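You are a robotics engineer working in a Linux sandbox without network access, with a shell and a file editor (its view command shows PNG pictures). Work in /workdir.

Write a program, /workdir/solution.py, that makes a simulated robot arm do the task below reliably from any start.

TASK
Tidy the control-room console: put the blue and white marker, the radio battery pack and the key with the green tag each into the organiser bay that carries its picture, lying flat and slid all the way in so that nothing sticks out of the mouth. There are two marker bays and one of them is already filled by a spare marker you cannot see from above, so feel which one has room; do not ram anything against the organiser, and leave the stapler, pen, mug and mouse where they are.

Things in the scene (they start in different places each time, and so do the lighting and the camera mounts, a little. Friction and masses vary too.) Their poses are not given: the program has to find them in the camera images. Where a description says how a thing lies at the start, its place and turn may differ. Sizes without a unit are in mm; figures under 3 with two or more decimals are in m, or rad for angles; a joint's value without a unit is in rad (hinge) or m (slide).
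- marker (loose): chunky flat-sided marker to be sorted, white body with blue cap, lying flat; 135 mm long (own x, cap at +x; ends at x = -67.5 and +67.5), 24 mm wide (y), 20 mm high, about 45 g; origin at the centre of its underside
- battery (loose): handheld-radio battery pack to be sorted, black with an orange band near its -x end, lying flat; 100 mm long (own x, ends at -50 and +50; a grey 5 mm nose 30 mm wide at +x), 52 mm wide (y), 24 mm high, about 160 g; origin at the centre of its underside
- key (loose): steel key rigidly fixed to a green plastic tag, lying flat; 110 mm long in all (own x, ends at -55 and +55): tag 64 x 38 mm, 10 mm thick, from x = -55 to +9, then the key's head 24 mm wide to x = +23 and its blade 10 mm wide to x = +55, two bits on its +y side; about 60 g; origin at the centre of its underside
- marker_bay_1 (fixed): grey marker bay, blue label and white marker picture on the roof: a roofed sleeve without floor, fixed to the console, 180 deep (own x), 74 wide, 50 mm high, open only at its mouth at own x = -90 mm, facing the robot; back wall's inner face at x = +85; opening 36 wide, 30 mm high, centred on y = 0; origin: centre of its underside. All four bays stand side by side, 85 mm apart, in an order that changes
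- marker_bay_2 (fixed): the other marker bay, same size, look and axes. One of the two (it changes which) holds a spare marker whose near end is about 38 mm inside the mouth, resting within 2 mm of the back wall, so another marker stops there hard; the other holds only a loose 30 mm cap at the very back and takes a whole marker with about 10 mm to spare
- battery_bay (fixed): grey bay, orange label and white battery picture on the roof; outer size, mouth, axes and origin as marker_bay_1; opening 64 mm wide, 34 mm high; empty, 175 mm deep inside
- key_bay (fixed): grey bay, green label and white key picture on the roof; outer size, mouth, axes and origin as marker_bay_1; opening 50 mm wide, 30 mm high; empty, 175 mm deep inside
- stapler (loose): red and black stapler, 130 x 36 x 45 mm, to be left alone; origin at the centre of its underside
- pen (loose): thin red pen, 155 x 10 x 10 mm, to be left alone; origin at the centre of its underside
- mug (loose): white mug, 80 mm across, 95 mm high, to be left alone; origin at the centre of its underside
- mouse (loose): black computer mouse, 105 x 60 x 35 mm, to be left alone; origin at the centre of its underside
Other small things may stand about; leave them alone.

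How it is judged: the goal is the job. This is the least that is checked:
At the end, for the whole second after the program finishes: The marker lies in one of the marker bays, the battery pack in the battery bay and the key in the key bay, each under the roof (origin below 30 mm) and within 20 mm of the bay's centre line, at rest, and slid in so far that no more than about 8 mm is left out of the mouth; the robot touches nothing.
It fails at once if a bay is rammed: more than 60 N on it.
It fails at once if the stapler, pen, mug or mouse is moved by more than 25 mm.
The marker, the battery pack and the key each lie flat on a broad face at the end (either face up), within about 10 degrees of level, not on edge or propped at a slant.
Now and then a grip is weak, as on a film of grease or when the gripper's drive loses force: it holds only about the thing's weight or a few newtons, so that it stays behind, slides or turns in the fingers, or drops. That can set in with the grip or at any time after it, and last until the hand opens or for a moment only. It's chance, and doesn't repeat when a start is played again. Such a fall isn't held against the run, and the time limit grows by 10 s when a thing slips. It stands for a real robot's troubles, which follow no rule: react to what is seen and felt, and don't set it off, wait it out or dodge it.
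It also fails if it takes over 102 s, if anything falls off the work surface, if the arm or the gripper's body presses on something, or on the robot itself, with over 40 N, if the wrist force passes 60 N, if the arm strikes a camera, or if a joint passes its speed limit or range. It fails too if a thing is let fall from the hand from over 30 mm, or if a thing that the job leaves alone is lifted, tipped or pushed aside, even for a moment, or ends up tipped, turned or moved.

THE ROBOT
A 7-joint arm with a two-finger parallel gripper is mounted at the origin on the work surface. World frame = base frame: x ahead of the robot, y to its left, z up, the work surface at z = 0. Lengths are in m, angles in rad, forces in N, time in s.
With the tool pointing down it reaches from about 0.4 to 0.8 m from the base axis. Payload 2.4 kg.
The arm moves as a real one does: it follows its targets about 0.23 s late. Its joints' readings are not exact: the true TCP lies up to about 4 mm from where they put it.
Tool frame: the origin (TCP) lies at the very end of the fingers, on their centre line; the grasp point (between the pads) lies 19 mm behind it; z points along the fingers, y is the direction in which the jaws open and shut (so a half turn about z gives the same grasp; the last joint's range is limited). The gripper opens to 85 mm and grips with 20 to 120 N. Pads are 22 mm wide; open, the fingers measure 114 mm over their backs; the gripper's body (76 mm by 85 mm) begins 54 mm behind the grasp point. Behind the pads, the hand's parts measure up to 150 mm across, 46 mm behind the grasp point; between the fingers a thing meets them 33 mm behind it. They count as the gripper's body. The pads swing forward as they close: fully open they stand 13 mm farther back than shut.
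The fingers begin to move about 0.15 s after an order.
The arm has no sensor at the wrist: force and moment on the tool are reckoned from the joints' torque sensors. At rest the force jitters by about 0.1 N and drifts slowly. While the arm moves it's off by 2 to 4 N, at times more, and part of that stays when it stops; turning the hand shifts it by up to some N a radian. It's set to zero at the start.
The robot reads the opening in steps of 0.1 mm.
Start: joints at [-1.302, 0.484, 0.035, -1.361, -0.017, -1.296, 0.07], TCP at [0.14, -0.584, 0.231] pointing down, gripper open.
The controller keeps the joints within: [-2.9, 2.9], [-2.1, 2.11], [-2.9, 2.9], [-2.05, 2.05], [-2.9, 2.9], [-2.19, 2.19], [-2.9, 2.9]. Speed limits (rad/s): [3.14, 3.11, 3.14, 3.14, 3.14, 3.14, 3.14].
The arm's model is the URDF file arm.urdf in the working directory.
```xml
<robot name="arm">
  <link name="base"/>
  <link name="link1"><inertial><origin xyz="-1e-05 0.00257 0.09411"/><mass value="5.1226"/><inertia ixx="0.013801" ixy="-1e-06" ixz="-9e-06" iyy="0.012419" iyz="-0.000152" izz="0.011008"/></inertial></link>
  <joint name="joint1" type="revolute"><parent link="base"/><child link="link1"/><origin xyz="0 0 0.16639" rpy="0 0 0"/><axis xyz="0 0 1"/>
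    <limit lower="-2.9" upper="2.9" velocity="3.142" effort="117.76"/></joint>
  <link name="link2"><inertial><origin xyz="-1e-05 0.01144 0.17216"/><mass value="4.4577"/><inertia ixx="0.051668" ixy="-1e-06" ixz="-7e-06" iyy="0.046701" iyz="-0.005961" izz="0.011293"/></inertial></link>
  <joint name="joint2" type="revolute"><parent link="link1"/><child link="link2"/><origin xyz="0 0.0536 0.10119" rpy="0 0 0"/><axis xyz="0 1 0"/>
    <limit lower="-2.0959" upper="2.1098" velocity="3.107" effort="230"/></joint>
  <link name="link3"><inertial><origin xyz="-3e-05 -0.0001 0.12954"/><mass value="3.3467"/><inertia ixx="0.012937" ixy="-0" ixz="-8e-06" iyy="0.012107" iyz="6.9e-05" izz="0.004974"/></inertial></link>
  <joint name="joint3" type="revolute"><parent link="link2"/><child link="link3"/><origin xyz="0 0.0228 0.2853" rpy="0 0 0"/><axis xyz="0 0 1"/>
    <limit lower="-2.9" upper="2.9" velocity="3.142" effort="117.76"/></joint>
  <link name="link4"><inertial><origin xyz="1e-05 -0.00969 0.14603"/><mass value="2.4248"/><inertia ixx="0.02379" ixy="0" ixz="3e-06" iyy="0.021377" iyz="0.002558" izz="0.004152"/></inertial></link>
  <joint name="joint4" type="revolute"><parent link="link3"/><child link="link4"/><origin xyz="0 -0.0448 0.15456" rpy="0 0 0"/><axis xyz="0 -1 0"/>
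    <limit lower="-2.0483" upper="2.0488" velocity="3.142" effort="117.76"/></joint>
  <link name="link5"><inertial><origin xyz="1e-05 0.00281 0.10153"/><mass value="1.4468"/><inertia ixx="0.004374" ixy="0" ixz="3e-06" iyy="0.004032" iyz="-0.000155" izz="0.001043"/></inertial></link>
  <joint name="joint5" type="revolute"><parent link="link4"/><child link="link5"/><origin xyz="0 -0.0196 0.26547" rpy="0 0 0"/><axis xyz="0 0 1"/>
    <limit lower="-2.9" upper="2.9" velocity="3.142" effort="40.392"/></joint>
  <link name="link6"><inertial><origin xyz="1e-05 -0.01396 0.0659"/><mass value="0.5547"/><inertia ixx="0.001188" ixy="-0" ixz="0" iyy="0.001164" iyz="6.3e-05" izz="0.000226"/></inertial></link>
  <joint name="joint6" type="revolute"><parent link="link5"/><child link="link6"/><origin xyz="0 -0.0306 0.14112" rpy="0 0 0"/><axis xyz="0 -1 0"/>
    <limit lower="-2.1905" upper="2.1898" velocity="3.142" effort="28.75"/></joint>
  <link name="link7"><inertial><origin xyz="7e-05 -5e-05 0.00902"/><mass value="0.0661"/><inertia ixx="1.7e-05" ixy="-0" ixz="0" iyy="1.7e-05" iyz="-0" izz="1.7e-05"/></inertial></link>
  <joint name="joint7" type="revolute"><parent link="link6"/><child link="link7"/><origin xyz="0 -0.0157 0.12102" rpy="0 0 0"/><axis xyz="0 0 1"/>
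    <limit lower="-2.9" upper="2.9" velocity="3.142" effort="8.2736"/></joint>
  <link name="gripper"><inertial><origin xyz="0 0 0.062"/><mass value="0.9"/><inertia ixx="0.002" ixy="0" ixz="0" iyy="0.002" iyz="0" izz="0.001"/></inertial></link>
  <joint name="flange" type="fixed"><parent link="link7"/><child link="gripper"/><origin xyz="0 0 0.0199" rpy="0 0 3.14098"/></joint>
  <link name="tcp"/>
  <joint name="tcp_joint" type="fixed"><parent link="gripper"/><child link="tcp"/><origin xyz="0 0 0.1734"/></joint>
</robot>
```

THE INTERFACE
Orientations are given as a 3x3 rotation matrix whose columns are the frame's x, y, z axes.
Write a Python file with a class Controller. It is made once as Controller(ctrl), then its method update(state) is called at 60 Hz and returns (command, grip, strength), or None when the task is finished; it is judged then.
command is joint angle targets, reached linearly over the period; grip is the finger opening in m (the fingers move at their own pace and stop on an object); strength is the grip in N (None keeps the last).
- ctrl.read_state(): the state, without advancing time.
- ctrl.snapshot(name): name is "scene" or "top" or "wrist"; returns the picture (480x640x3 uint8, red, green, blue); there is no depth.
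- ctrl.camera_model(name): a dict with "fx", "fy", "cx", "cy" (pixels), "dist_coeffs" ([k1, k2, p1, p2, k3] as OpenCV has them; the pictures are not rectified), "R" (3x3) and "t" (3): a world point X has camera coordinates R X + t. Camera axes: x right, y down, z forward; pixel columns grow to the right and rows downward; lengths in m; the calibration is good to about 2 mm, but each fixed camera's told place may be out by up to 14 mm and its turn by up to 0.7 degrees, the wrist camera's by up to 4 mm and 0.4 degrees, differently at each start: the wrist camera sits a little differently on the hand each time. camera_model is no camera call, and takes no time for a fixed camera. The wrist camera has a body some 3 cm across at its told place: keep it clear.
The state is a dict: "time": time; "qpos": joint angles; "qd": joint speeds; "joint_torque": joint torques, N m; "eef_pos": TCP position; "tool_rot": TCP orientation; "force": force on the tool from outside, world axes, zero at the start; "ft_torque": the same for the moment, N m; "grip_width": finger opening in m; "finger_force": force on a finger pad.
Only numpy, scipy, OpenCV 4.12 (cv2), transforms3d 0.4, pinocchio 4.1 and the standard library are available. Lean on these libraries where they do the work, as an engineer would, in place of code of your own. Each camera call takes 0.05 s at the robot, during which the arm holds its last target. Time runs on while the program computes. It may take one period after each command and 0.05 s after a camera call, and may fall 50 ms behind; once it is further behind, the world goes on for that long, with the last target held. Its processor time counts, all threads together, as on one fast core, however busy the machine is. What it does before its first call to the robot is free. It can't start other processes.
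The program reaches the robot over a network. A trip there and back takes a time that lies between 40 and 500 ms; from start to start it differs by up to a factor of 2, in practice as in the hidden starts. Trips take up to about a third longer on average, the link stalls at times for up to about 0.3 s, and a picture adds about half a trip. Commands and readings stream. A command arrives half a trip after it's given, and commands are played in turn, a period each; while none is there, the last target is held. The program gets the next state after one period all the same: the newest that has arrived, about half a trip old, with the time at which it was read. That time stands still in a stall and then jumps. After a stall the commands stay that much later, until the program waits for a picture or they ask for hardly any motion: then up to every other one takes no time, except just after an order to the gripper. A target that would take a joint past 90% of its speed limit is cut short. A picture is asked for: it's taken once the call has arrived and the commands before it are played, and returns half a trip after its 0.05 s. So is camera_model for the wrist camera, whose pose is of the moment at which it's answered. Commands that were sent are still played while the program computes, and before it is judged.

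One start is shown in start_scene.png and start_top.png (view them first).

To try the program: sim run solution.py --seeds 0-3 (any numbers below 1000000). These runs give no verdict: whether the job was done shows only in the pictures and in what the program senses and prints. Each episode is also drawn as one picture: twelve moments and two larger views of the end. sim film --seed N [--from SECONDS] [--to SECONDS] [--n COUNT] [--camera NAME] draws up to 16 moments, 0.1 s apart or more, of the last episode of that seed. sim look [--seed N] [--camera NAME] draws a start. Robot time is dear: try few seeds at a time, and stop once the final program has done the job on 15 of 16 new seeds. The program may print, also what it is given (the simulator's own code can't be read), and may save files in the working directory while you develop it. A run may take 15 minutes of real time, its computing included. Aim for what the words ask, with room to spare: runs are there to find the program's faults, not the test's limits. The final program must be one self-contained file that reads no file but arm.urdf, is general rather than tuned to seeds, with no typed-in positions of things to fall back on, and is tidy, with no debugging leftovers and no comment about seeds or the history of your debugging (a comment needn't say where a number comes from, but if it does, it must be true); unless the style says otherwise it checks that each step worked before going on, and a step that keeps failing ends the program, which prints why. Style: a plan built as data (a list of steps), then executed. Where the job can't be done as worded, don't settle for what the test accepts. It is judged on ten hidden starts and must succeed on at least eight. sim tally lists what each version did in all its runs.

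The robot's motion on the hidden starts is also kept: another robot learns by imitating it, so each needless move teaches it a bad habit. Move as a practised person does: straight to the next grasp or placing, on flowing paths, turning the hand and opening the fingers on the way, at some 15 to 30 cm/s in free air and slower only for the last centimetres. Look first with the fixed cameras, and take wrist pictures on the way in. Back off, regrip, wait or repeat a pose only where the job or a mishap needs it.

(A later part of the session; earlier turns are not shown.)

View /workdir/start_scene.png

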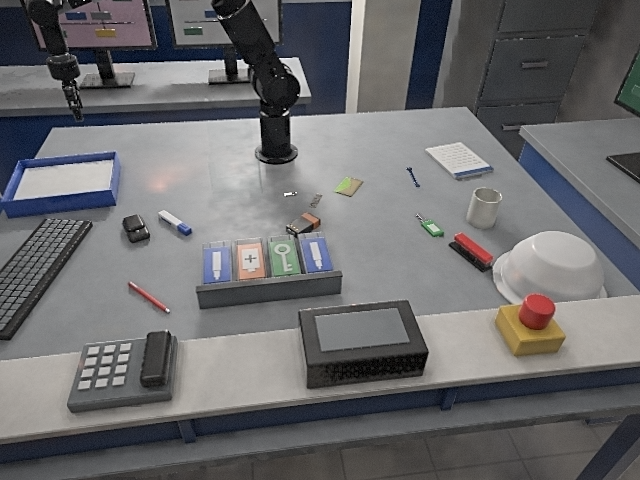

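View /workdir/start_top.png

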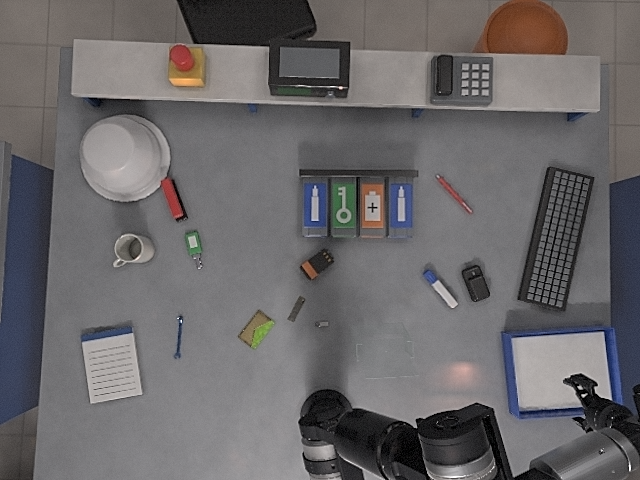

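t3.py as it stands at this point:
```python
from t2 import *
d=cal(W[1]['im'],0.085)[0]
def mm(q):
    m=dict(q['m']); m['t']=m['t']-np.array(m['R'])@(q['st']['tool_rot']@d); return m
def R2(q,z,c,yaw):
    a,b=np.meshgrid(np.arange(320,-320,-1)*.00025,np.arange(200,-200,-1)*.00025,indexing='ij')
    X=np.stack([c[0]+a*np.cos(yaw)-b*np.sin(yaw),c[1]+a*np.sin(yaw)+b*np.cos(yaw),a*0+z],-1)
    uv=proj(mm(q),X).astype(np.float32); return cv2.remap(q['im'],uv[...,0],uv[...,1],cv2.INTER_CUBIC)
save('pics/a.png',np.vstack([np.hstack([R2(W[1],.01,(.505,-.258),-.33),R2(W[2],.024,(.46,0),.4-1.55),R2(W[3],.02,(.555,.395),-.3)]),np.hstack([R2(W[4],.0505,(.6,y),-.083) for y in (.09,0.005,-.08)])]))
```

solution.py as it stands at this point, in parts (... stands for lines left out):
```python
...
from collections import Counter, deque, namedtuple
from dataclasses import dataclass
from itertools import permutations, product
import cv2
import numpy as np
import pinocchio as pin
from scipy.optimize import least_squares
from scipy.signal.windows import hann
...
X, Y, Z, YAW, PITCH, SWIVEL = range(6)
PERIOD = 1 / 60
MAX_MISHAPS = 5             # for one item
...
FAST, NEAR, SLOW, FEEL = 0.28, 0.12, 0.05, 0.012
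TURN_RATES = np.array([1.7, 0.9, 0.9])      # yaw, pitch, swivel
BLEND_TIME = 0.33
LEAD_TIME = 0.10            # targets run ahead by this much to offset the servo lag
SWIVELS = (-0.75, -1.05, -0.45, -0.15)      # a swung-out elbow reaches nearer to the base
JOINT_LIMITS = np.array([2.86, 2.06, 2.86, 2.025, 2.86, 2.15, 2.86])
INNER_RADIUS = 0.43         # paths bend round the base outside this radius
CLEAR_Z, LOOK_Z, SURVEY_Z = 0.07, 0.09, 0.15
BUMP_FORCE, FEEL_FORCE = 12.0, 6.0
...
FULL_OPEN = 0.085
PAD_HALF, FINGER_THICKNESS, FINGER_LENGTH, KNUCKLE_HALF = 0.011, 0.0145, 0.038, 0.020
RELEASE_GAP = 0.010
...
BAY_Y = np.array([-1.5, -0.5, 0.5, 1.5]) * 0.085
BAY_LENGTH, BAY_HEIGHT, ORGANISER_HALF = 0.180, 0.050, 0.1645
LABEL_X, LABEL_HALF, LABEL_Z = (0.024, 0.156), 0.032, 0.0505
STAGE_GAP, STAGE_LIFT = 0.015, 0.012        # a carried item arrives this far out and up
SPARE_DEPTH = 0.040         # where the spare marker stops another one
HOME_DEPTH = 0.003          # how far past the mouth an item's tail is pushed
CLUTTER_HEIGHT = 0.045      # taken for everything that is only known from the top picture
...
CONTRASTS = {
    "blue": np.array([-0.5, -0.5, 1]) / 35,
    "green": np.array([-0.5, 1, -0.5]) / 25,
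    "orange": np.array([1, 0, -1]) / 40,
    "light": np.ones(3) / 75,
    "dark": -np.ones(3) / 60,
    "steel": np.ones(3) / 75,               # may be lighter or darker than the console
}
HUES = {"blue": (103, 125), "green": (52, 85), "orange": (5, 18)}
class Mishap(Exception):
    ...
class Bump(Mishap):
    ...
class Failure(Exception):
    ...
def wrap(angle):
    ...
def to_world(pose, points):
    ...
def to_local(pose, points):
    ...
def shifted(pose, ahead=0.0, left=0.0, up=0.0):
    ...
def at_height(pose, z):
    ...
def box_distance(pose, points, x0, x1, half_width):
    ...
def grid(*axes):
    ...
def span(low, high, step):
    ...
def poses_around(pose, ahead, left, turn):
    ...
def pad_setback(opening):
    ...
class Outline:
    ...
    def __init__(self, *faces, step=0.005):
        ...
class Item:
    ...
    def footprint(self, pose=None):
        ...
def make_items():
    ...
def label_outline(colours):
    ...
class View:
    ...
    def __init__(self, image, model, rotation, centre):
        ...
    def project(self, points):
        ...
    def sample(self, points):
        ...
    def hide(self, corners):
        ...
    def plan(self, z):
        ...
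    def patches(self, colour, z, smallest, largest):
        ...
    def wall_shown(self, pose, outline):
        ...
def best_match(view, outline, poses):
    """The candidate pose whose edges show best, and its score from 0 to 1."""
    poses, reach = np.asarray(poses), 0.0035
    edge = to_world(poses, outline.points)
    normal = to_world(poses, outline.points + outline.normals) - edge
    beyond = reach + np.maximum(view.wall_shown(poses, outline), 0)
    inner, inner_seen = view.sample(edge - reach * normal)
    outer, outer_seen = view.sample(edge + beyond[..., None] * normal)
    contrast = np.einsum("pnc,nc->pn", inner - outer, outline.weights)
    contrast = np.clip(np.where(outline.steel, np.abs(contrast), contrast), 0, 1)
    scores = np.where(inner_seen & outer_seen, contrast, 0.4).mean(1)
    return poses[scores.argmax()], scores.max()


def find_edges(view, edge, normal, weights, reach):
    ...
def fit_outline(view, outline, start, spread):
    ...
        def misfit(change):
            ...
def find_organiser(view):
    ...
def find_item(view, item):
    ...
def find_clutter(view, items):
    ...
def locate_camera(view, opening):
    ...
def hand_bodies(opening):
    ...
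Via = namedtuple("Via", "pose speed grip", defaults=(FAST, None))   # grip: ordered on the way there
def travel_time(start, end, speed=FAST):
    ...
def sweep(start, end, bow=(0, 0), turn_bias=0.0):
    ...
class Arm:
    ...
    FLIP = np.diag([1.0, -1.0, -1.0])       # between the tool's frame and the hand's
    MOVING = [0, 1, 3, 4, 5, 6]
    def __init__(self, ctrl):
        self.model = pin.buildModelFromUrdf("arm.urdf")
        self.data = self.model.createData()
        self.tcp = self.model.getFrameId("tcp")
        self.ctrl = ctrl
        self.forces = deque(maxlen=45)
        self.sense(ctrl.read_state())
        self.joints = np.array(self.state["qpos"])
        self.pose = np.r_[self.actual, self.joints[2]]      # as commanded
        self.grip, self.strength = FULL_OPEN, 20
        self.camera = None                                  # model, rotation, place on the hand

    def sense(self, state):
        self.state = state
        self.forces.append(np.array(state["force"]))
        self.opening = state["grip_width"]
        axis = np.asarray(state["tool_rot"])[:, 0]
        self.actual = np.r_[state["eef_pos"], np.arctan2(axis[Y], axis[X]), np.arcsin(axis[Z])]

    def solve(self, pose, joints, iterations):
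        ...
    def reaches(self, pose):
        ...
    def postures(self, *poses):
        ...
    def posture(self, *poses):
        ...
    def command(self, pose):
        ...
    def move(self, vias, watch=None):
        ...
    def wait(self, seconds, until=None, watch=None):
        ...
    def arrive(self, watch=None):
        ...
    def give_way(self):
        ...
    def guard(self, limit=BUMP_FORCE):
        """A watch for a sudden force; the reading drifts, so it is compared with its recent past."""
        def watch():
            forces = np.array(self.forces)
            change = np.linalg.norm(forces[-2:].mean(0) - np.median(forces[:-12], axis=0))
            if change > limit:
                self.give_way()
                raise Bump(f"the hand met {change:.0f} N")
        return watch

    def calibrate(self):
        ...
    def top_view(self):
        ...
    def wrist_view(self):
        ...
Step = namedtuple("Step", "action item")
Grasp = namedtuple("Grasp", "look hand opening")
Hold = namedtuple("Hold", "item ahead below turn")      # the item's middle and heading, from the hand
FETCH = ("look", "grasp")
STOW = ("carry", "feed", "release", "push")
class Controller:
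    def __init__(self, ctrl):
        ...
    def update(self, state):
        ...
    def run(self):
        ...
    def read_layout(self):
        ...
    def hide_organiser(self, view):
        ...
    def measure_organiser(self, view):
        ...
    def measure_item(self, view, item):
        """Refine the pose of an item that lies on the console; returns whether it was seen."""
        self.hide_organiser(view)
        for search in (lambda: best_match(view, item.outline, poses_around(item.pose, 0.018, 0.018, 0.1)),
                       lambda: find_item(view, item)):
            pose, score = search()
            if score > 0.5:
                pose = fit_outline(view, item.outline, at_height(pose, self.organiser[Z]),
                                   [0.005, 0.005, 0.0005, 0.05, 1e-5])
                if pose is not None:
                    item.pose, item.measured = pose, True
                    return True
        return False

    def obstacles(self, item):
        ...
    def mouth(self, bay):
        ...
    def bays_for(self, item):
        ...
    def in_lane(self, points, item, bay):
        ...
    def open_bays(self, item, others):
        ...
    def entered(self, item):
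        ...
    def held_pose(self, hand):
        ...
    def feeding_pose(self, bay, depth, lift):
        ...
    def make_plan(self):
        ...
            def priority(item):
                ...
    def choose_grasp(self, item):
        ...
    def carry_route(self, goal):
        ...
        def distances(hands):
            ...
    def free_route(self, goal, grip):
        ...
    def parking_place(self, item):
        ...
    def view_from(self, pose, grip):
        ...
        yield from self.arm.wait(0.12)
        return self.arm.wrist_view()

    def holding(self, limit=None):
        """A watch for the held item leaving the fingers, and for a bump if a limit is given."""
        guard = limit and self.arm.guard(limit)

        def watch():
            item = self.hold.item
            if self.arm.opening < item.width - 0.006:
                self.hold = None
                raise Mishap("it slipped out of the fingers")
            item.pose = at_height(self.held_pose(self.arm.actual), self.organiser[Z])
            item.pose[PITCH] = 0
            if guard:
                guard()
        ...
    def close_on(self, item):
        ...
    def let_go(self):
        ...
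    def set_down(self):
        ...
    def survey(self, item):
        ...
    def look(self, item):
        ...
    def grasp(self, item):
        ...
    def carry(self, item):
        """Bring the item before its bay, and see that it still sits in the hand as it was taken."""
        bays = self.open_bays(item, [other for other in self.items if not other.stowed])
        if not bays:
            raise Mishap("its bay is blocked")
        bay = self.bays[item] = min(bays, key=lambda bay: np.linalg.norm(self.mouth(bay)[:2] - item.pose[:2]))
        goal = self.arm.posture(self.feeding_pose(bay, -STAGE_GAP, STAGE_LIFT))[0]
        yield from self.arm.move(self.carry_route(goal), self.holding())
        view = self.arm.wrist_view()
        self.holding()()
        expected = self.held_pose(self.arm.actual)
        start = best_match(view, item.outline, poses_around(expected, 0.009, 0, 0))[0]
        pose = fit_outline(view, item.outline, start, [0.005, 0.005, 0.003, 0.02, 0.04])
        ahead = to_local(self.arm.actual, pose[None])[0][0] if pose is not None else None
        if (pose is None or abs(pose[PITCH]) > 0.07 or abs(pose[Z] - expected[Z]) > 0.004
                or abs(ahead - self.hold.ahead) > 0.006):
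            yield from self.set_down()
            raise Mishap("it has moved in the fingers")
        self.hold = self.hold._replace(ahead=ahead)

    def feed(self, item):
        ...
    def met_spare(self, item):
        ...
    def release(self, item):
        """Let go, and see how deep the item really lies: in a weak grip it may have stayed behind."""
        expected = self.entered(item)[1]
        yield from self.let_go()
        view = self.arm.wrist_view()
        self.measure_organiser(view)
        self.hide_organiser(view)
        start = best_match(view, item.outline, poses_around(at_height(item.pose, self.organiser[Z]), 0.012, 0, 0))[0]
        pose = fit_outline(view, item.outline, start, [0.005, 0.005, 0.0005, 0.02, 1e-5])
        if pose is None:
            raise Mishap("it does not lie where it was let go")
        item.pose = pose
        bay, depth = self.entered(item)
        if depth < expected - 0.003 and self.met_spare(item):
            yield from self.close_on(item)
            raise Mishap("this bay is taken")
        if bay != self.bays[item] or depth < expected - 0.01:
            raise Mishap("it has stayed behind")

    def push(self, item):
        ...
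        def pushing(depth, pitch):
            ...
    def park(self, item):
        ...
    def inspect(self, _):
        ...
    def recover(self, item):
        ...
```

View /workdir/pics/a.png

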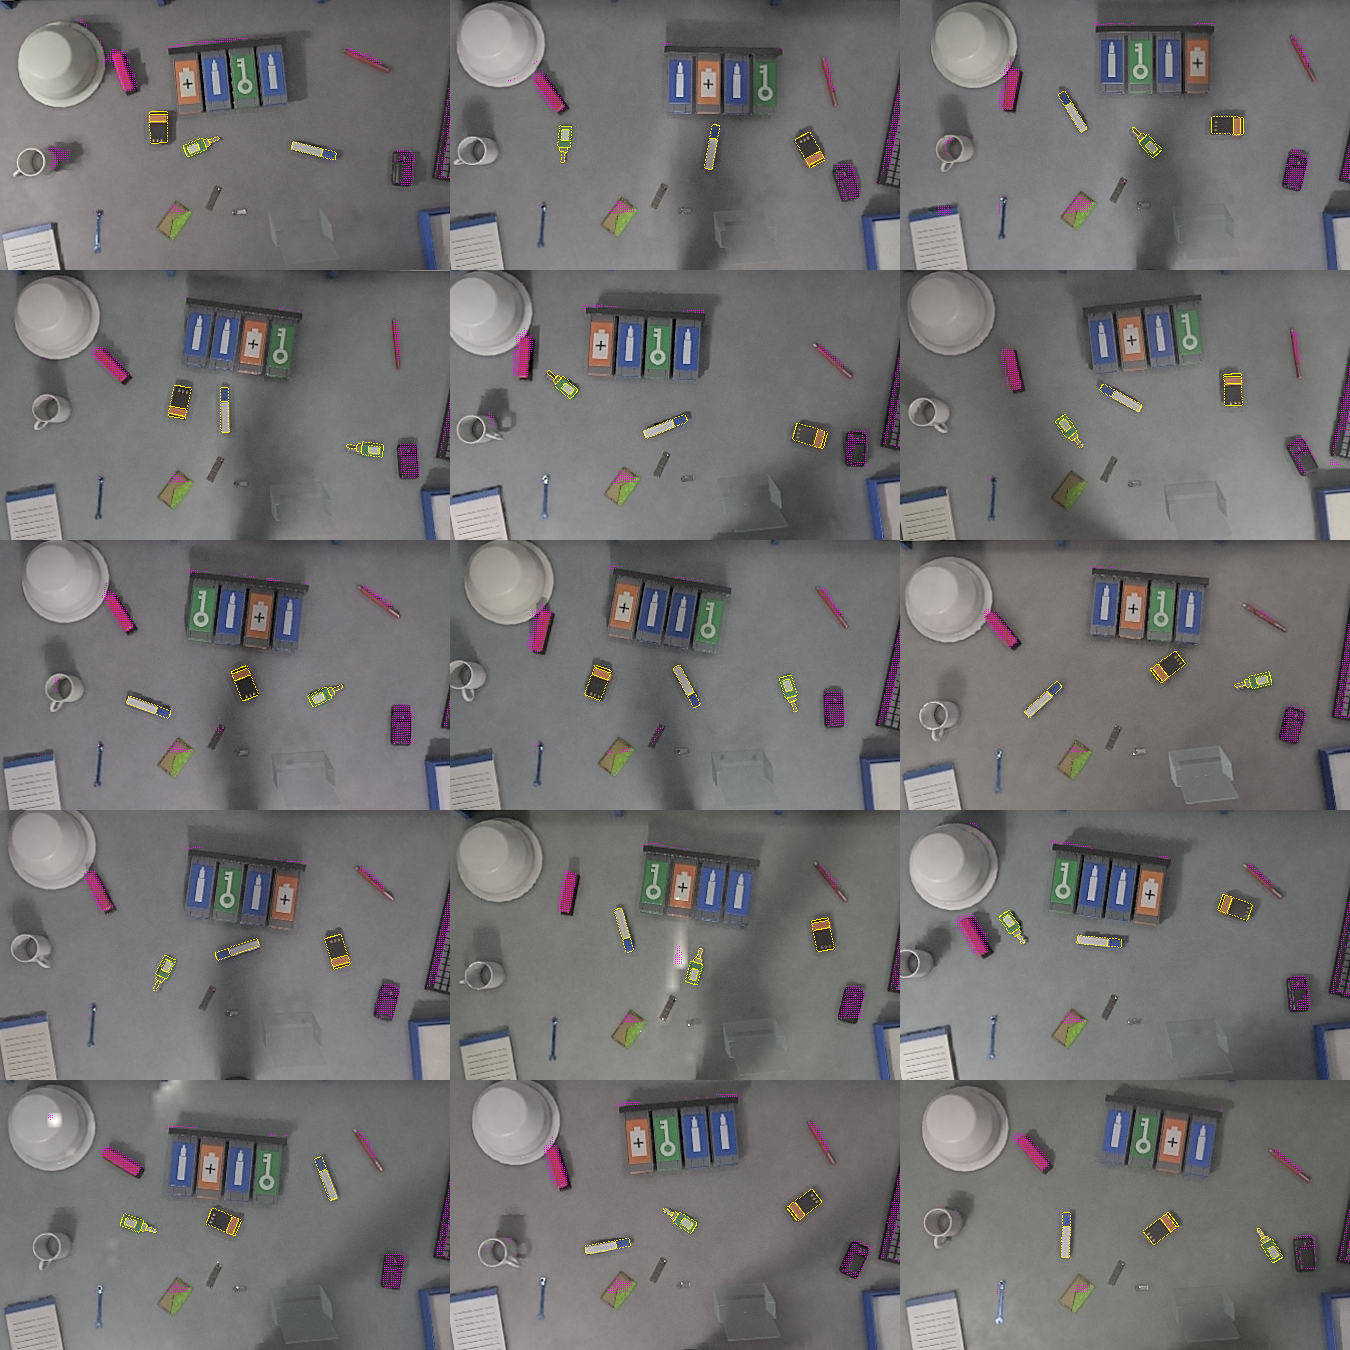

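```bash
cd /workdir; python3 - <<'E'
s=open('solution.py').read()
s=s.replace('''    contrast = np.clip(np.where(outline.steel, np.abs(contrast), contrast), 0, 1)
    scores = np.where(inner_seen & outer_seen, contrast, 0.4).mean(1)
''','''    contrast = np.where(outline.steel, np.abs(contrast), contrast)
    support = 0.91 * np.clip(contrast, 0, 1) + 0.03 * np.clip(contrast, 0, 3)
    scores = np.where(inner_seen & outer_seen, support, 0.4).mean(1)
''')
open('solution.py','w').write(s)
E
python3 mkdev.py; sim run dev.py --seeds 0
```

```text
seed 0: ran (41.08 s, 0.63 s of it while the program computed)
  peaks (forces smoothed over 0.04 s; joint_speed as a share of its limit): {'wrist_N': 21.52, 'joint_speed': 0.52}
  printed:
      org [ 0.5263 -0.0255  0.0025 -0.0863 -0.    ] ('blue', 'green', 'orange', 'blue') cam [0.0832 0.0023 0.1409]
    carry battery: it has moved in the fingers
      depth battery (2, np.float64(0.04124097623034841)) lat [0.001] org [ 0.5249 -0.0261  0.0011 -0.0833 -0.    ]
      depth key (1, np.float64(0.05709213711636367)) lat [0.0004] org [ 0.5247 -0.0263  0.0009 -0.085  -0.    ]
      depth marker (3, np.float64(0.04470571044168641)) lat [-0.0005] org [ 0.5252 -0.0257  0.0014 -0.0842 -0.    ]
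    All three items are in their bays.
    0.0 survey battery | 4.1 look battery | 4.1 grasp battery | 6.0 carry battery | 8.6 recover battery | 9.7 look battery | 9.7 grasp battery | 11.3 carry battery | 12.1 feed battery | 13.3 release battery | 13.8 push battery | 16.2 look key | 18.3 grasp key | 19.8 carry key | 21.3 feed key | 22.9 release key | 23.4 push key | 26.1 look marker | 29.1 grasp marker | 30.7 carry marker | 32.7 feed marker | 35.0 release marker | 35.5 push marker | 38.2 inspect 
    data/run_14637098.pkl
seed 0 drawn, picture: /workdir/pics/film_4_0.png
1 run
```

View /workdir/pics/film_4_0.png

```bash
cd /workdir; cat > show.py <<'E'
import sys,pickle,glob,os,cv2,numpy as np, solution as S
np.set_printoptions(precision=4,suppress=True,linewidth=170)
def load(k): return pickle.load(open(k if k.endswith('pkl') else sorted(glob.glob('data/run_*'),key=os.path.getmtime)[int(k)],'rb'))
def obj(cls,d): o=cls.__new__(cls); o.__dict__.update(d); return o
def fits(R,sel=None):
    out=[]
    for i,f in enumerate(R['fits']):
        print(i,f['step'],round(f['t'],1),f['start'],None if f['r'] is None else f['r']-f['start'][:5])
        if sel and i not in sel: continue
        v=obj(S.View,f['view']); im=v.image.copy(); im[v.clear==0]//=2
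        for p in v.project(S.to_world(f['start'] if f['r'] is None else f['r'],f['outline']['points'])): cv2.circle(im,tuple(int(round(a)) for a in p),1,(255,0,0) if f['r'] is None else (255,255,0),-1)
        cv2.putText(im,'%d %s'%(i,f['step']),(5,20),0,.7,(255,0,255),2); out.append(im)
    n=2 if len(out)<=4 else 3 if len(out)<10 else 4
    while len(out)%n: out.append(out[0]*0)
    im=np.vstack([np.hstack(out[i:i+n]) for i in range(0,len(out),n)])
    cv2.imwrite('pics/a.png',im[...,::-1])
def plot(R):
    L=R['log']; t=np.array([l['time'] for l in L]); W=1800; im=np.full((1000,W,3),255,np.uint8); x=t/t[-1]*(W-1)
    def line(y,y0,s,c): cv2.polylines(im,[np.c_[x,y0-s*np.asarray(y)].astype(np.int32)],False,c); cv2.line(im,(0,y0),(W,y0),(200,200,200))
    F=np.array([l['force'] for l in L]); P=np.array([l['eef_pos'] for l in L])
    for k,c in enumerate([(0,0,255),(0,160,0),(255,0,0)]): line(F[:,k],200,8,c)
    ch=[0]*45+[np.linalg.norm(F[i-1:i+1].mean(0)-np.median(F[i-44:i-11],0)) for i in range(45,len(F))]
    line(ch,520,10,(0,0,0)); cv2.line(im,(0,460),(W,460),(0,0,255)); cv2.line(im,(0,400),(W,400),(0,0,255))
    line(P[:,2],780,1500,(255,0,0)); line([l['grip_width'] for l in L],780,1500,(0,160,0)); line([l['finger_force'] for l in L],780,2,(0,160,255))
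    v=np.r_[np.zeros(3),np.linalg.norm(P[6:]-P[:-6],axis=1)/np.maximum(t[6:]-t[:-6],1e-3),np.zeros(3)]; line(v,980,500,(0,0,0))
    for i,tt,n in R['ev']: cv2.line(im,(int(x[i]),0),(int(x[i]),1000),(220,220,220)); cv2.putText(im,n[:4]+n.split(' ')[1][:1].upper(),(int(x[i]),15+14*(R['ev'].index((i,tt,n))%3)),0,.4,(0,0,0))
    cv2.imwrite('pics/b.png',im)
    print([(l['step'],round(l['cpu'],3)) for l in L if l['cpu']>.04])
if __name__=='__main__':
    R=load(sys.argv[1]); fits(R,[int(a) for a in sys.argv[2:]]); plot(R)
E
python3 show.py -1
```

View /workdir/pics/a.png

View /workdir/pics/b.png

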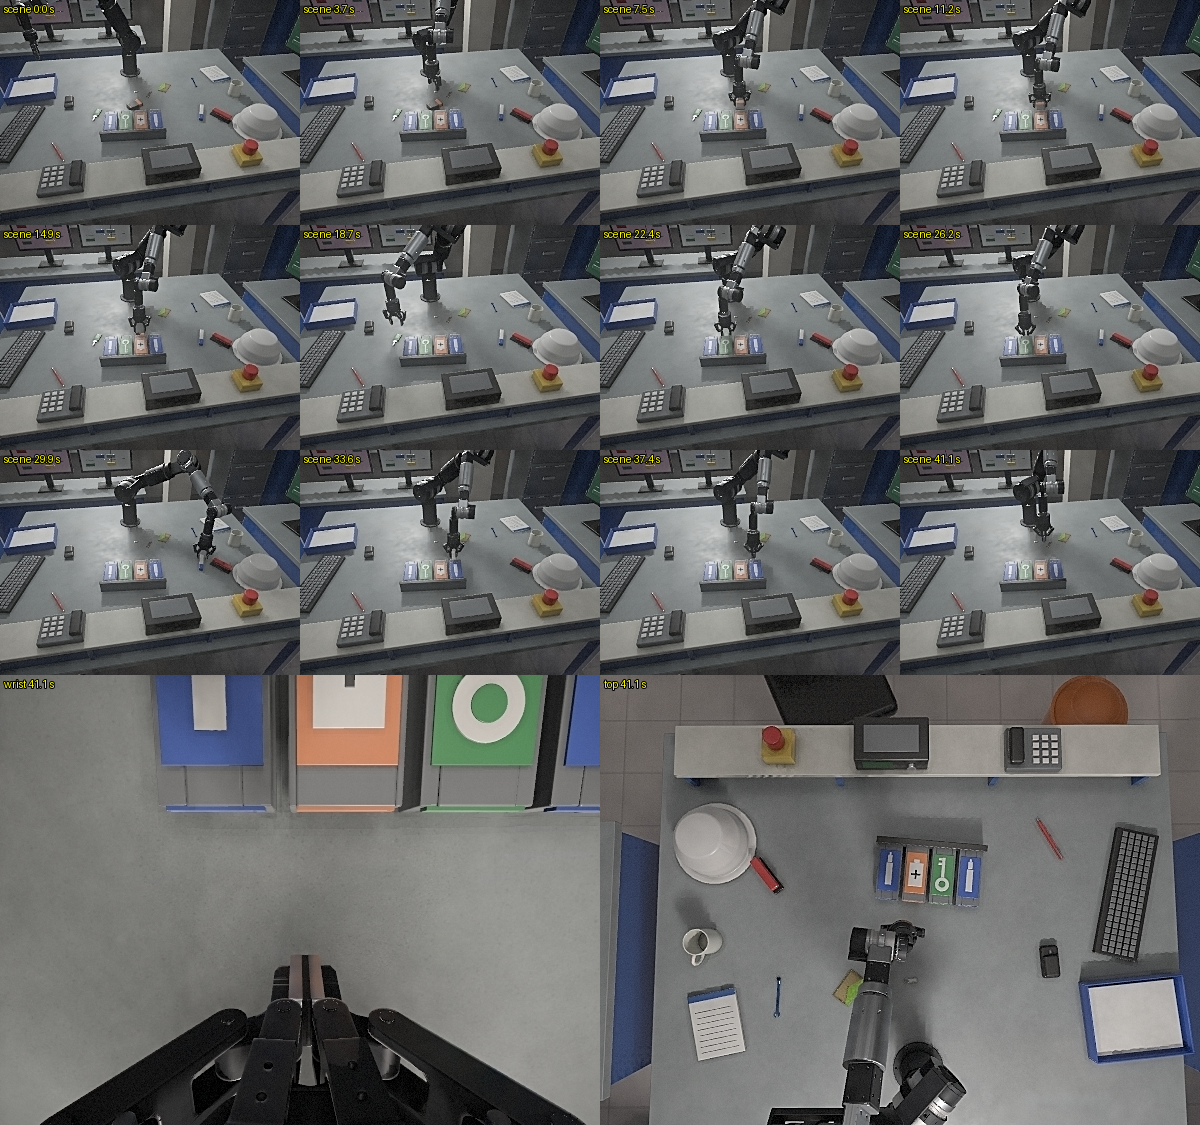

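```text
0 survey battery 3.9 [ 0.5245 -0.0237  0.     -0.1     0.    ] [ 0.0018 -0.0017  0.0025  0.0137 -0.    ]
1 survey battery 3.9 [ 0.4344 -0.0105  0.0025 -1.1496  0.    ] [-0.002   0.0013 -0.0017  0.0207 -0.    ]
2 carry battery 7.1 [ 0.4642  0.0206  0.015  -0.1025  0.    ] [-0.0033  0.0002 -0.0046 -0.0115 -0.0043]
3 recover battery 9.4 [ 0.4675  0.0232  0.0025 -0.1025  0.    ] [-0.0029 -0.0012 -0.0029  0.001  -0.    ]
4 carry battery 11.9 [ 0.4649  0.0221  0.0143 -0.0891  0.    ] [-0.0027  0.0004 -0.0036 -0.0079 -0.0065]
5 release battery 13.6 [ 0.5263 -0.0255  0.0025 -0.0863 -0.    ] [-0.0014 -0.0007 -0.0014  0.0029  0.    ]
6 release battery 13.6 [ 0.5224  0.0173  0.0011 -0.0864  0.    ] [-0.0026  0.0007 -0.0017 -0.0031  0.    ]
7 look key 18.1 [ 0.4789 -0.249   0.0011 -0.3642  0.    ] [-0.0019 -0.001  -0.0046  0.0063  0.    ]
8 carry key 21.1 [ 0.4544 -0.0648  0.0139 -0.0853  0.    ] [-0.0026  0.0004 -0.0022  0.0073 -0.0183]
9 release key 23.2 [ 0.5249 -0.0261  0.0011 -0.0833 -0.    ] [-0.0002 -0.0002 -0.0002 -0.0016  0.    ]
10 release key 23.2 [ 0.5264 -0.069   0.0009 -0.0832  0.    ] [-0.0032  0.0005 -0.0047  0.0016  0.    ]
11 look marker 28.7 [ 0.5573  0.3912  0.0009 -0.3642  0.    ] [-0.0011  0.001  -0.0034 -0.008  -0.    ]
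12 carry marker 32.3 [ 0.4531  0.1093  0.013  -0.0901  0.    ] [ 0.0002 -0.0002 -0.0014 -0.0041 -0.0346]
13 release marker 35.3 [ 0.5247 -0.0263  0.0009 -0.085  -0.    ] [0.0005 0.0006 0.0006 0.0007 0.    ]
14 release marker 35.3 [ 0.5206  0.102   0.0014 -0.085   0.    ] [-0.0074  0.0007 -0.0054  0.0045  0.    ]
[('survey battery', 0.412), ('grasp battery', 0.096), ('grasp battery', 0.049)]
```

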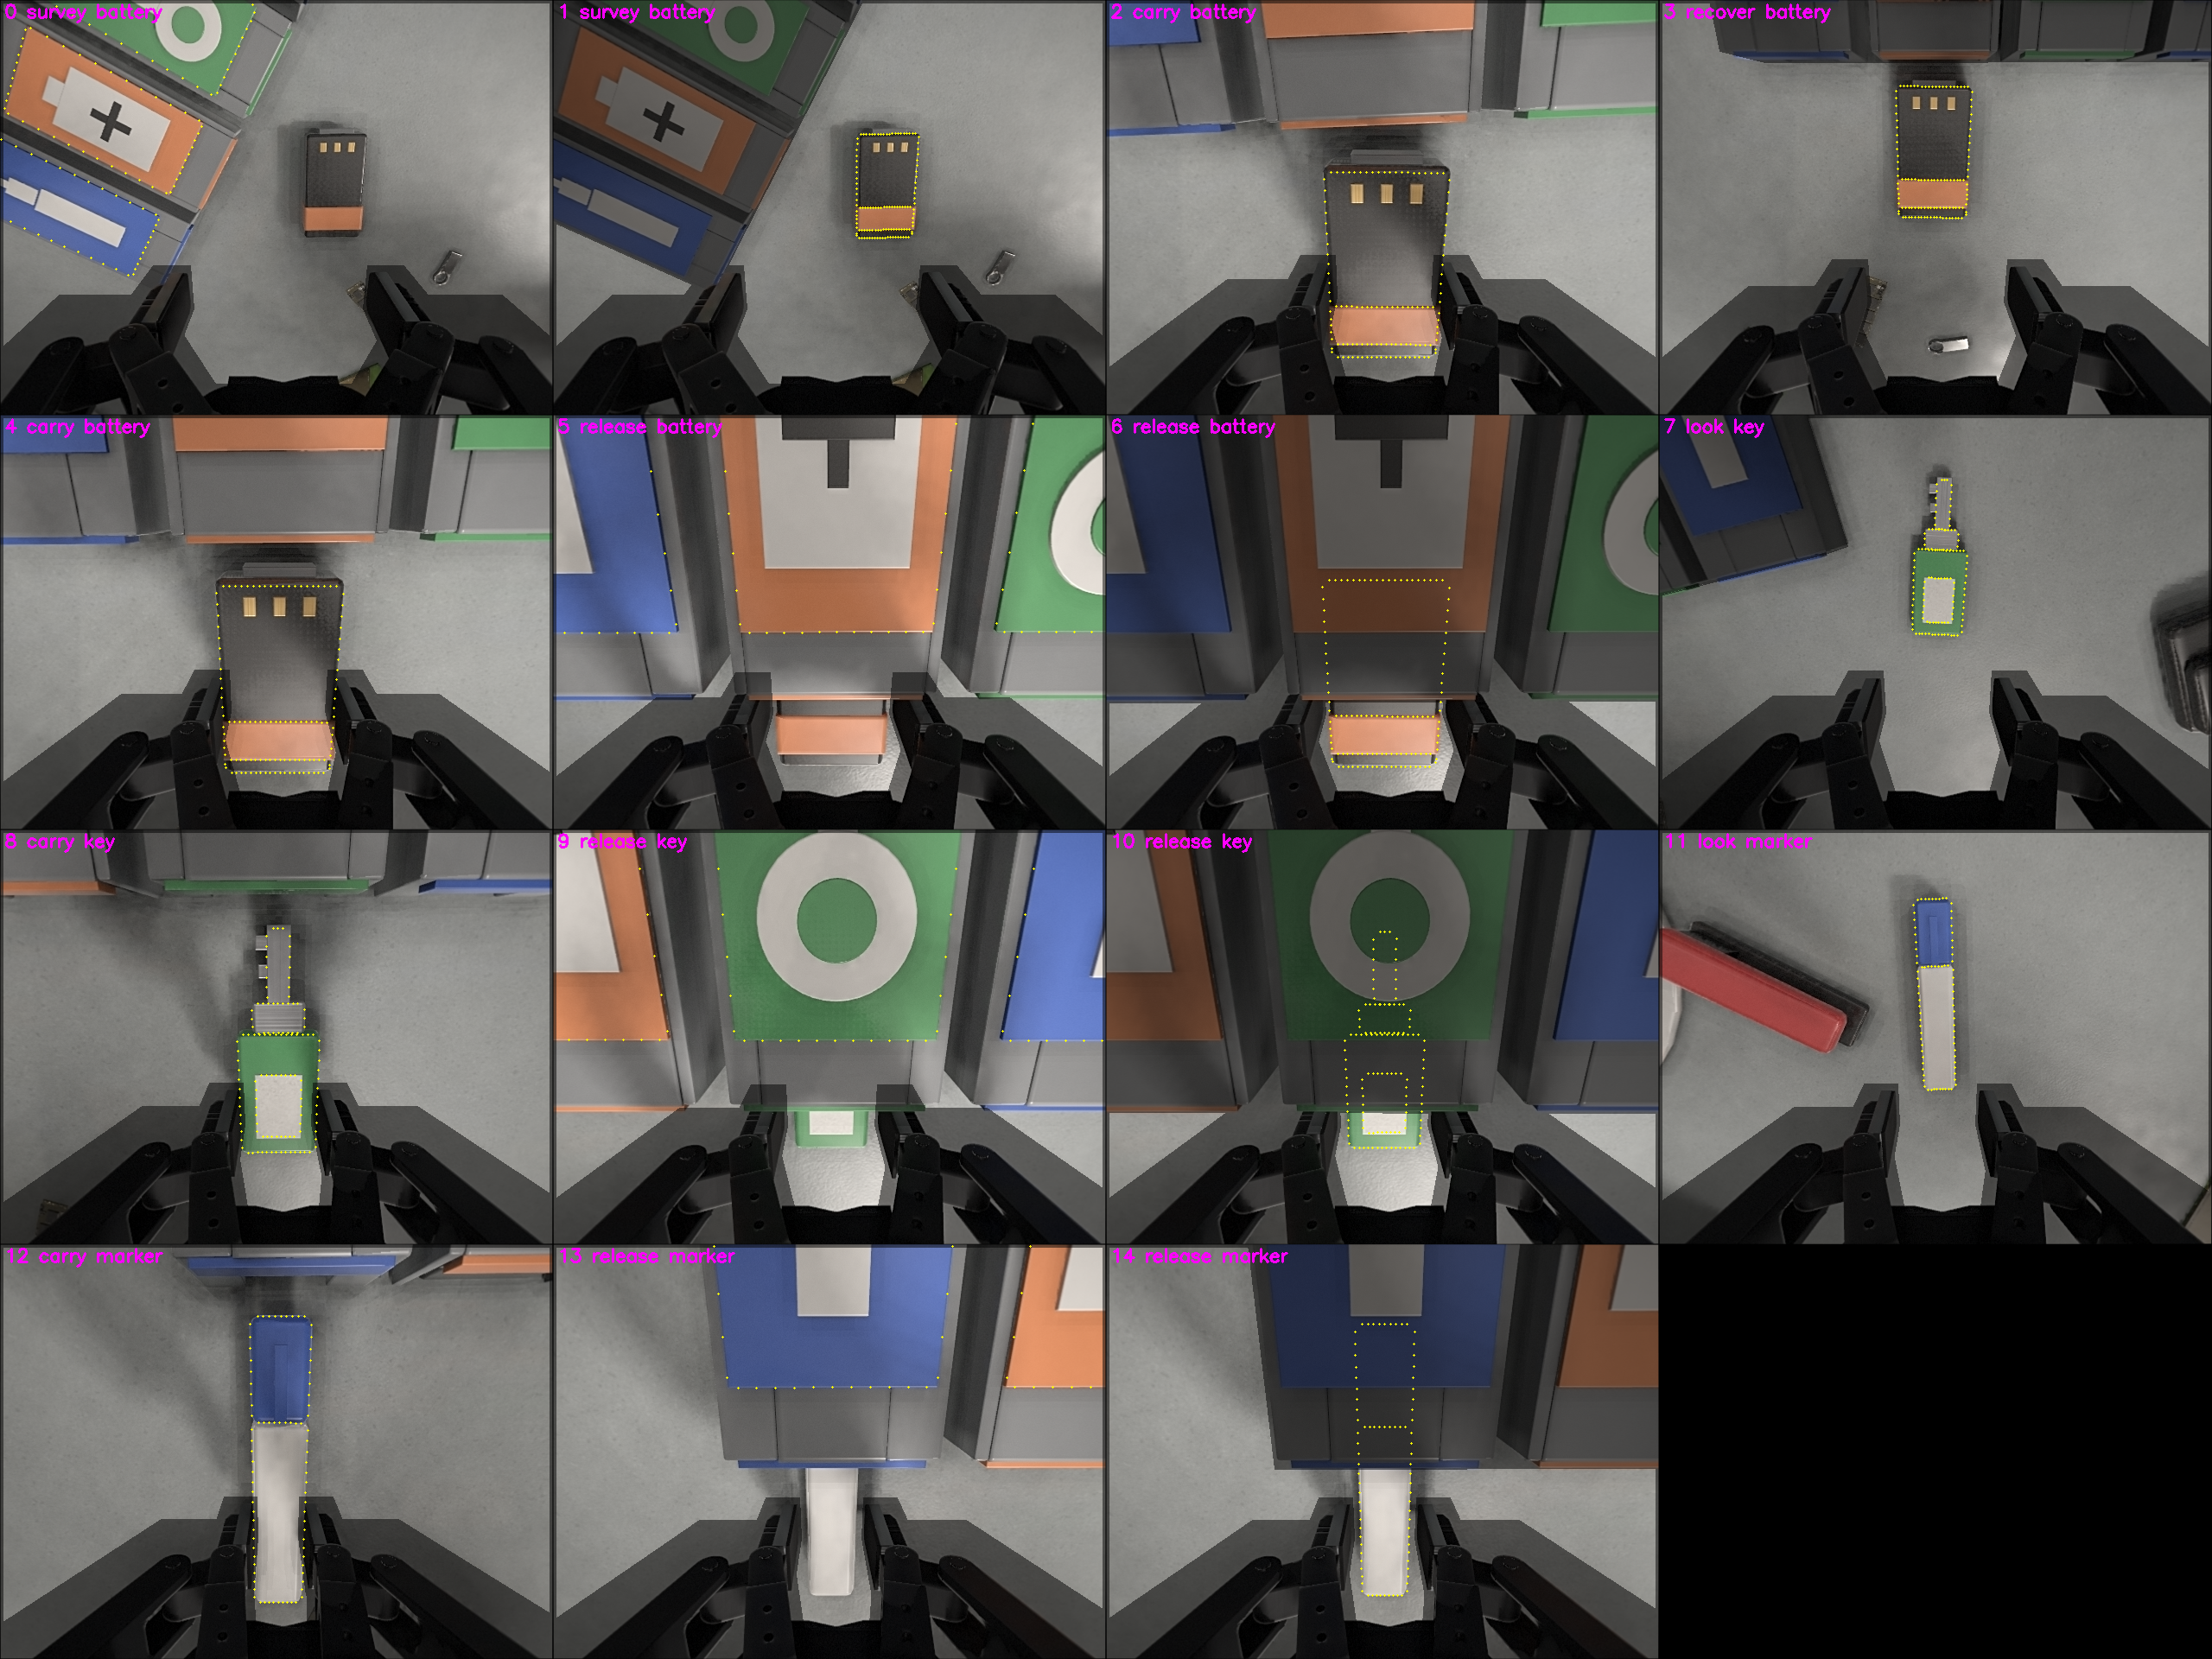

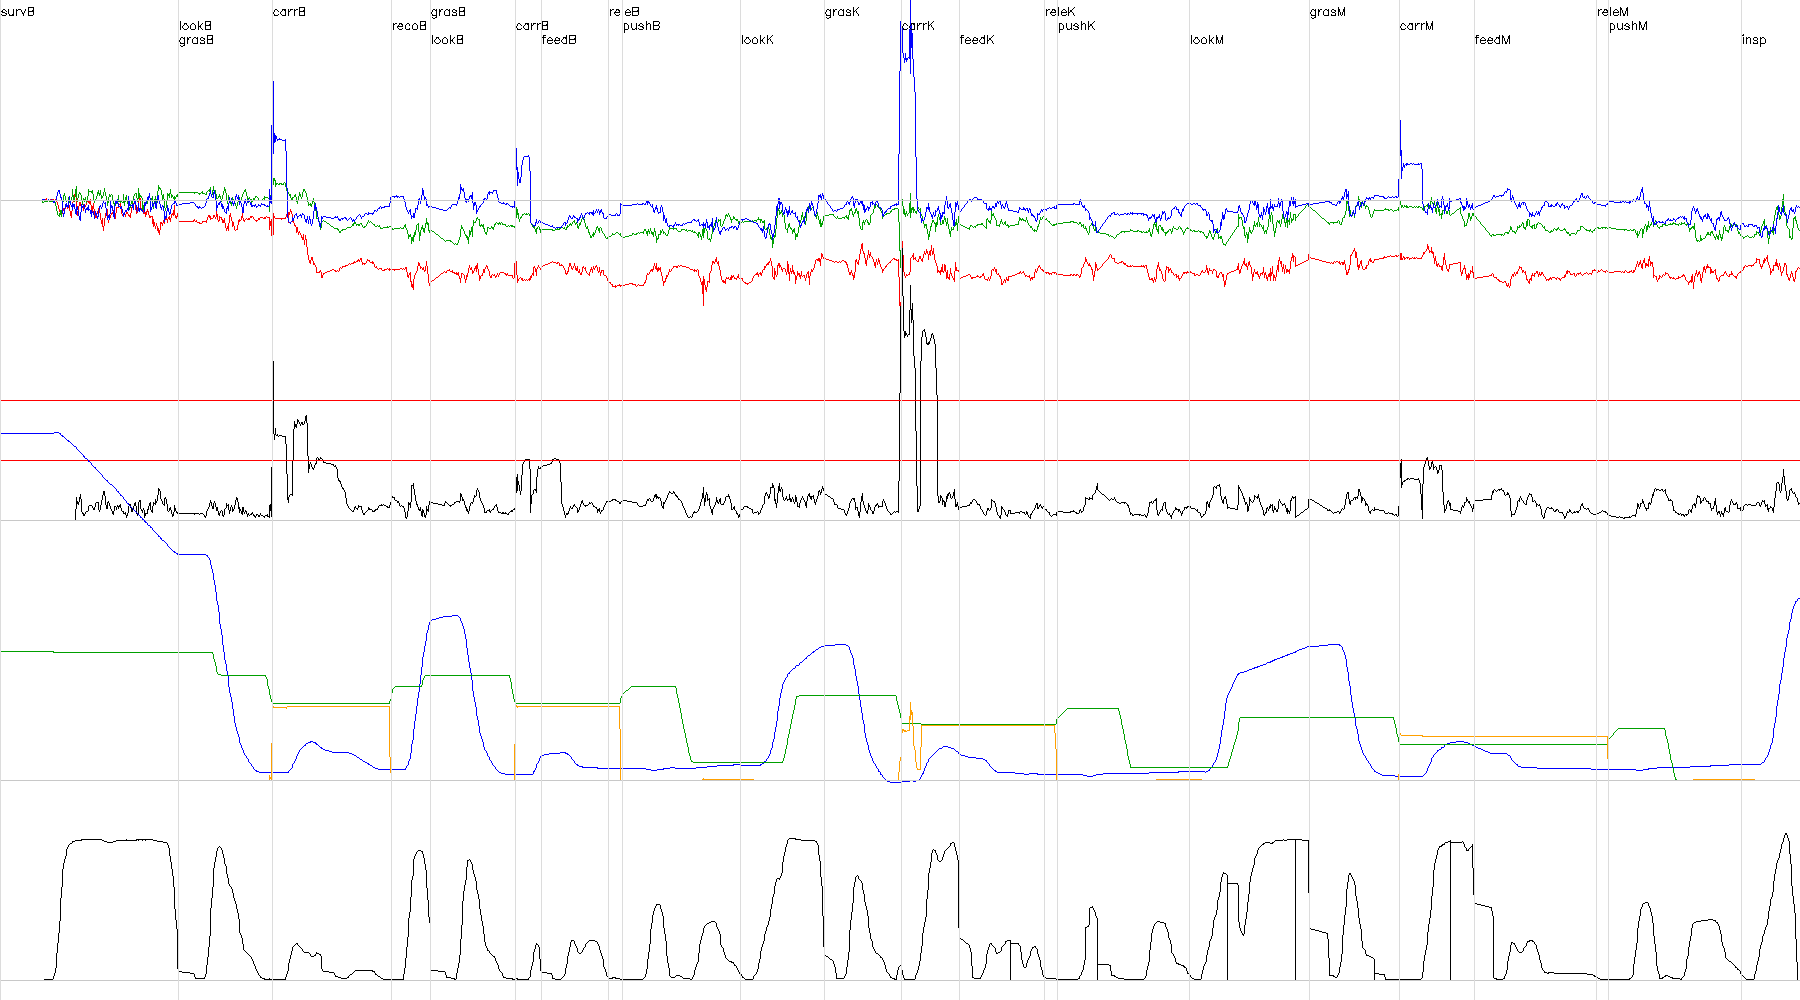

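```bash
cd /workdir; python3 - <<'E'
s=open('solution.py').read()
s=s.replace("[0.005, 0.005, 0.0005, 0.05, 1e-5]","[0.005, 0.005, 1e-5, 0.05, 1e-5]").replace("[0.005, 0.005, 0.0005, 0.02, 1e-5]","[0.005, 0.005, 1e-5, 0.02, 1e-5]")
s=s.replace('''        def watch():
            forces = np.array(self.forces)
            change = np.linalg.norm(forces[-2:].mean(0) - np.median(forces[:-12], axis=0))
''','''        forces = deque([self.state["force"]] * 20, maxlen=45)

        def watch():
            forces.append(self.state["force"])
            past = np.array(forces)
            change = np.linalg.norm(past[-2:].mean(0) - np.median(past[:-12], axis=0))
''')
s=s.replace("        self.forces = deque(maxlen=45)\n","").replace('        self.forces.append(np.array(state["force"]))\n','')
s=s.replace("abs(pose[Z] - expected[Z]) > 0.004","abs(pose[Z] - expected[Z]) > 0.007")
open('solution.py','w').write(s)
E
cat > x_touch.py <<'E'
_D=Controller
class Controller(_D):
    def touch(s,**k):
        p=s.arm.pose.copy(); yield from s.arm.wait(0.35)
        try:
            g=s.arm.guard(4); yield from s.arm.move([Via(shifted(p,**k),0.005)],g); yield from s.arm.wait(0.3,watch=g); r=None
        except Bump: r=s.arm.actual.copy()
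        yield from s.arm.move([Via(p,0.05)]); return r
    def close_on(s,item):
        r=yield from s.touch(up=-0.014)
        print('  TOUCH grasp',item.name,'table z',None if r is None else r[2]+pad_setback(s.arm.opening),'org z',s.organiser[2],'fit#',len(FITS)-1)
        yield from _D.close_on(s,item)
    def free_route(s,goal,grip): return _D.free_route(s,goal,grip)
_p=_C.push
def push(s,item):
    yield from _p(s,item)
    r=yield from s.touch(up=-0.01)
    print('  TOUCH bay',item.name,'table z',None if r is None else r[2]-PAD_HALF*np.sin(r[4]),'org z',s.organiser[2])
    r=yield from s.touch(ahead=0.008)
    print('  TOUCH roof',item.name,None if r is None else to_local(s.organiser,r[None])[0][0]+PAD_HALF*np.cos(r[4]))
_C.push=push
E
python3 mkdev.py x_touch.py; sim run dev.py --seeds 1-3
```

```text
seed 1: ran (61.83 s, 0.61 s of it while the program computed)
  peaks (forces smoothed over 0.04 s; joint_speed as a share of its limit): {'wrist_N': 20.68, 'joint_speed': 0.68}
  printed:
      org [0.5867 0.0402 0.0029 0.0824 0.    ] ('blue', 'green', 'blue', 'orange') cam [ 0.0826 -0.0017  0.1415]
      TOUCH grasp key table z 0.0006622484092379324 org z 0.0029072615078281233 fit# 1
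      depth key (1, np.float64(0.061170333052467274)) lat [0.0017] org [0.5853 0.0388 0.0005 0.0854 0.    ]
      TOUCH bay key table z -0.00018789579796747637 org z 0.0005364981846759822
      TOUCH roof key 0.007514107653896456
      TOUCH grasp battery table z 0.0007140721933542073 org z 0.0005364981846759822 fit# 5
    release battery: it does not lie where it was let go
      TOUCH bay battery table z -0.00015738887436678737 org z 0.0006308592103354083
      TOUCH roof battery 0.008281901238914102
      TOUCH grasp marker table z 0.0006143743945831136 org z 0.0006308592103354083 fit# 11
      depth marker (0, np.float64(0.04709869247835378)) lat [0.0012] org [0.5855 0.0384 0.0011 0.0843 0.    ]
      TOUCH bay marker table z -0.0006604956523796595 org z 0.001105748371826474
      TOUCH roof marker 0.006145763606367901
    All three items are in their bays.
    0.0 survey key | 4.8 look key | 4.8 grasp key | 9.5 carry key | 10.9 feed key | 12.5 release key | 13.1 push key | 19.4 look battery | 21.6 grasp battery | 26.8 carry battery | 28.1 feed battery | 29.4 release battery | 29.9 recover battery | 32.3 push battery | 40.3 look marker | 43.0 grasp marker | 47.1 carry marker | 48.6 feed marker | 50.9 release marker | 51.4 push marker | 58.8 inspect 
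    data/run_14747588.pkl
seed 2: ran (59.37 s, 0.58 s of it while the program computed)
  peaks (forces smoothed over 0.04 s; joint_speed as a share of its limit): {'wrist_N': 22.28, 'joint_speed': 0.55}
  printed:
      org [ 0.5711 -0.0829  0.002   0.0033 -0.    ] ('green', 'blue', 'orange', 'blue') cam [0.084  0.0015 0.1426]
      TOUCH grasp marker table z 0.0006725331184171089 org z 0.0019920013393481513 fit# 1
      depth marker (1, np.float64(0.04993719912487789)) lat [-0.0009] org [ 0.5709 -0.0818  0.0012  0.0021 -0.    ]
      TOUCH bay marker table z -0.0006573915734494921 org z 0.0011940562044994475
      TOUCH roof marker 0.006364804187026996
      TOUCH grasp battery table z 0.0006902164884994011 org z 0.0011940562044994475 fit# 5
      depth battery (2, np.float64(0.04184204304402204)) lat [0.0001] org [ 0.5703 -0.0814  0.0008  0.0016 -0.    ]
      TOUCH bay battery table z -0.00026926860369768215 org z 0.0008053438448571767
      TOUCH roof battery 0.008104813484366806
      TOUCH grasp key table z 0.0006034509660223127 org z 0.0008053438448571767 fit# 9
      depth key (0, np.float64(0.05972206260060814)) lat [-0.0001] org [ 0.5709 -0.0818  0.001   0.0041 -0.    ]
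      TOUCH bay key table z -0.00032120941273616494 org z 0.0009557507532191447
      TOUCH roof key 0.006681100188349328
    All three items are in their bays.
    0.0 survey marker | 3.8 look marker | 3.8 grasp marker | 8.5 carry marker | 9.4 feed marker | 11.7 release marker | 12.2 push marker | 19.6 look battery | 21.7 grasp battery | 27.0 carry battery | 28.9 feed battery | 30.2 release battery | 30.6 push battery | 38.5 look key | 41.4 grasp key | 45.6 carry key | 48.5 feed key | 50.0 release key | 50.5 push key | 56.5 inspect 
    data/run_14750406.pkl
seed 3: ran (56.75 s, 0.57 s of it while the program computed)
  peaks (forces smoothed over 0.04 s; joint_speed as a share of its limit): {'wrist_N': 19.77, 'joint_speed': 0.59}
  printed:
      org [ 0.6157  0.0005  0.0022  0.0315 -0.    ] ('orange', 'blue', 'green', 'blue') cam [0.0807 0.0011 0.1405]
      TOUCH grasp key table z 0.0007422137378958783 org z 0.0021644090887109123 fit# 1
      depth key (2, np.float64(0.060424146463576765)) lat [0.] org [ 0.6154  0.0015  0.0008  0.0292 -0.    ]
      TOUCH bay key table z -0.0001381365315452879 org z 0.0007884636368363548
      TOUCH roof key 0.007287950835052508
      TOUCH grasp battery table z 0.0006264776715693907 org z 0.0007884636368363548 fit# 5
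      depth battery (0, np.float64(0.04129683213206752)) lat [0.0008] org [ 0.6153  0.0009  0.0008  0.0312 -0.    ]
      TOUCH bay battery table z -0.00035021172039104024 org z 0.0007646931588477863
      TOUCH roof battery 0.00792540489964609
      TOUCH grasp marker table z 0.000687255280038844 org z 0.0007646931588477863 fit# 9
      depth marker (3, np.float64(0.04920169916312997)) lat [-0.0006] org [ 0.6155  0.0017  0.0012  0.0297 -0.    ]
      TOUCH bay marker table z -0.0004284333700690962 org z 0.001204048239748897
      TOUCH roof marker 0.006359623097756888
    All three items are in their bays.
    0.0 survey key | 4.0 look key | 4.0 grasp key | 8.6 carry key | 9.8 feed key | 11.3 release key | 11.8 push key | 18.0 look battery | 20.2 grasp battery | 25.4 carry battery | 26.9 feed battery | 28.2 release battery | 28.6 push battery | 36.0 look marker | 38.4 grasp marker | 42.6 carry marker | 43.7 feed marker | 46.0 release marker | 46.5 push marker | 53.9 inspect 
    data/run_14742656.pkl
seed 1 drawn, picture: /workdir/pics/film_7_1.png
seed 2 drawn, picture: /workdir/pics/film_7_2.png
seed 3 drawn, picture: /workdir/pics/film_7_3.png
3 run
```

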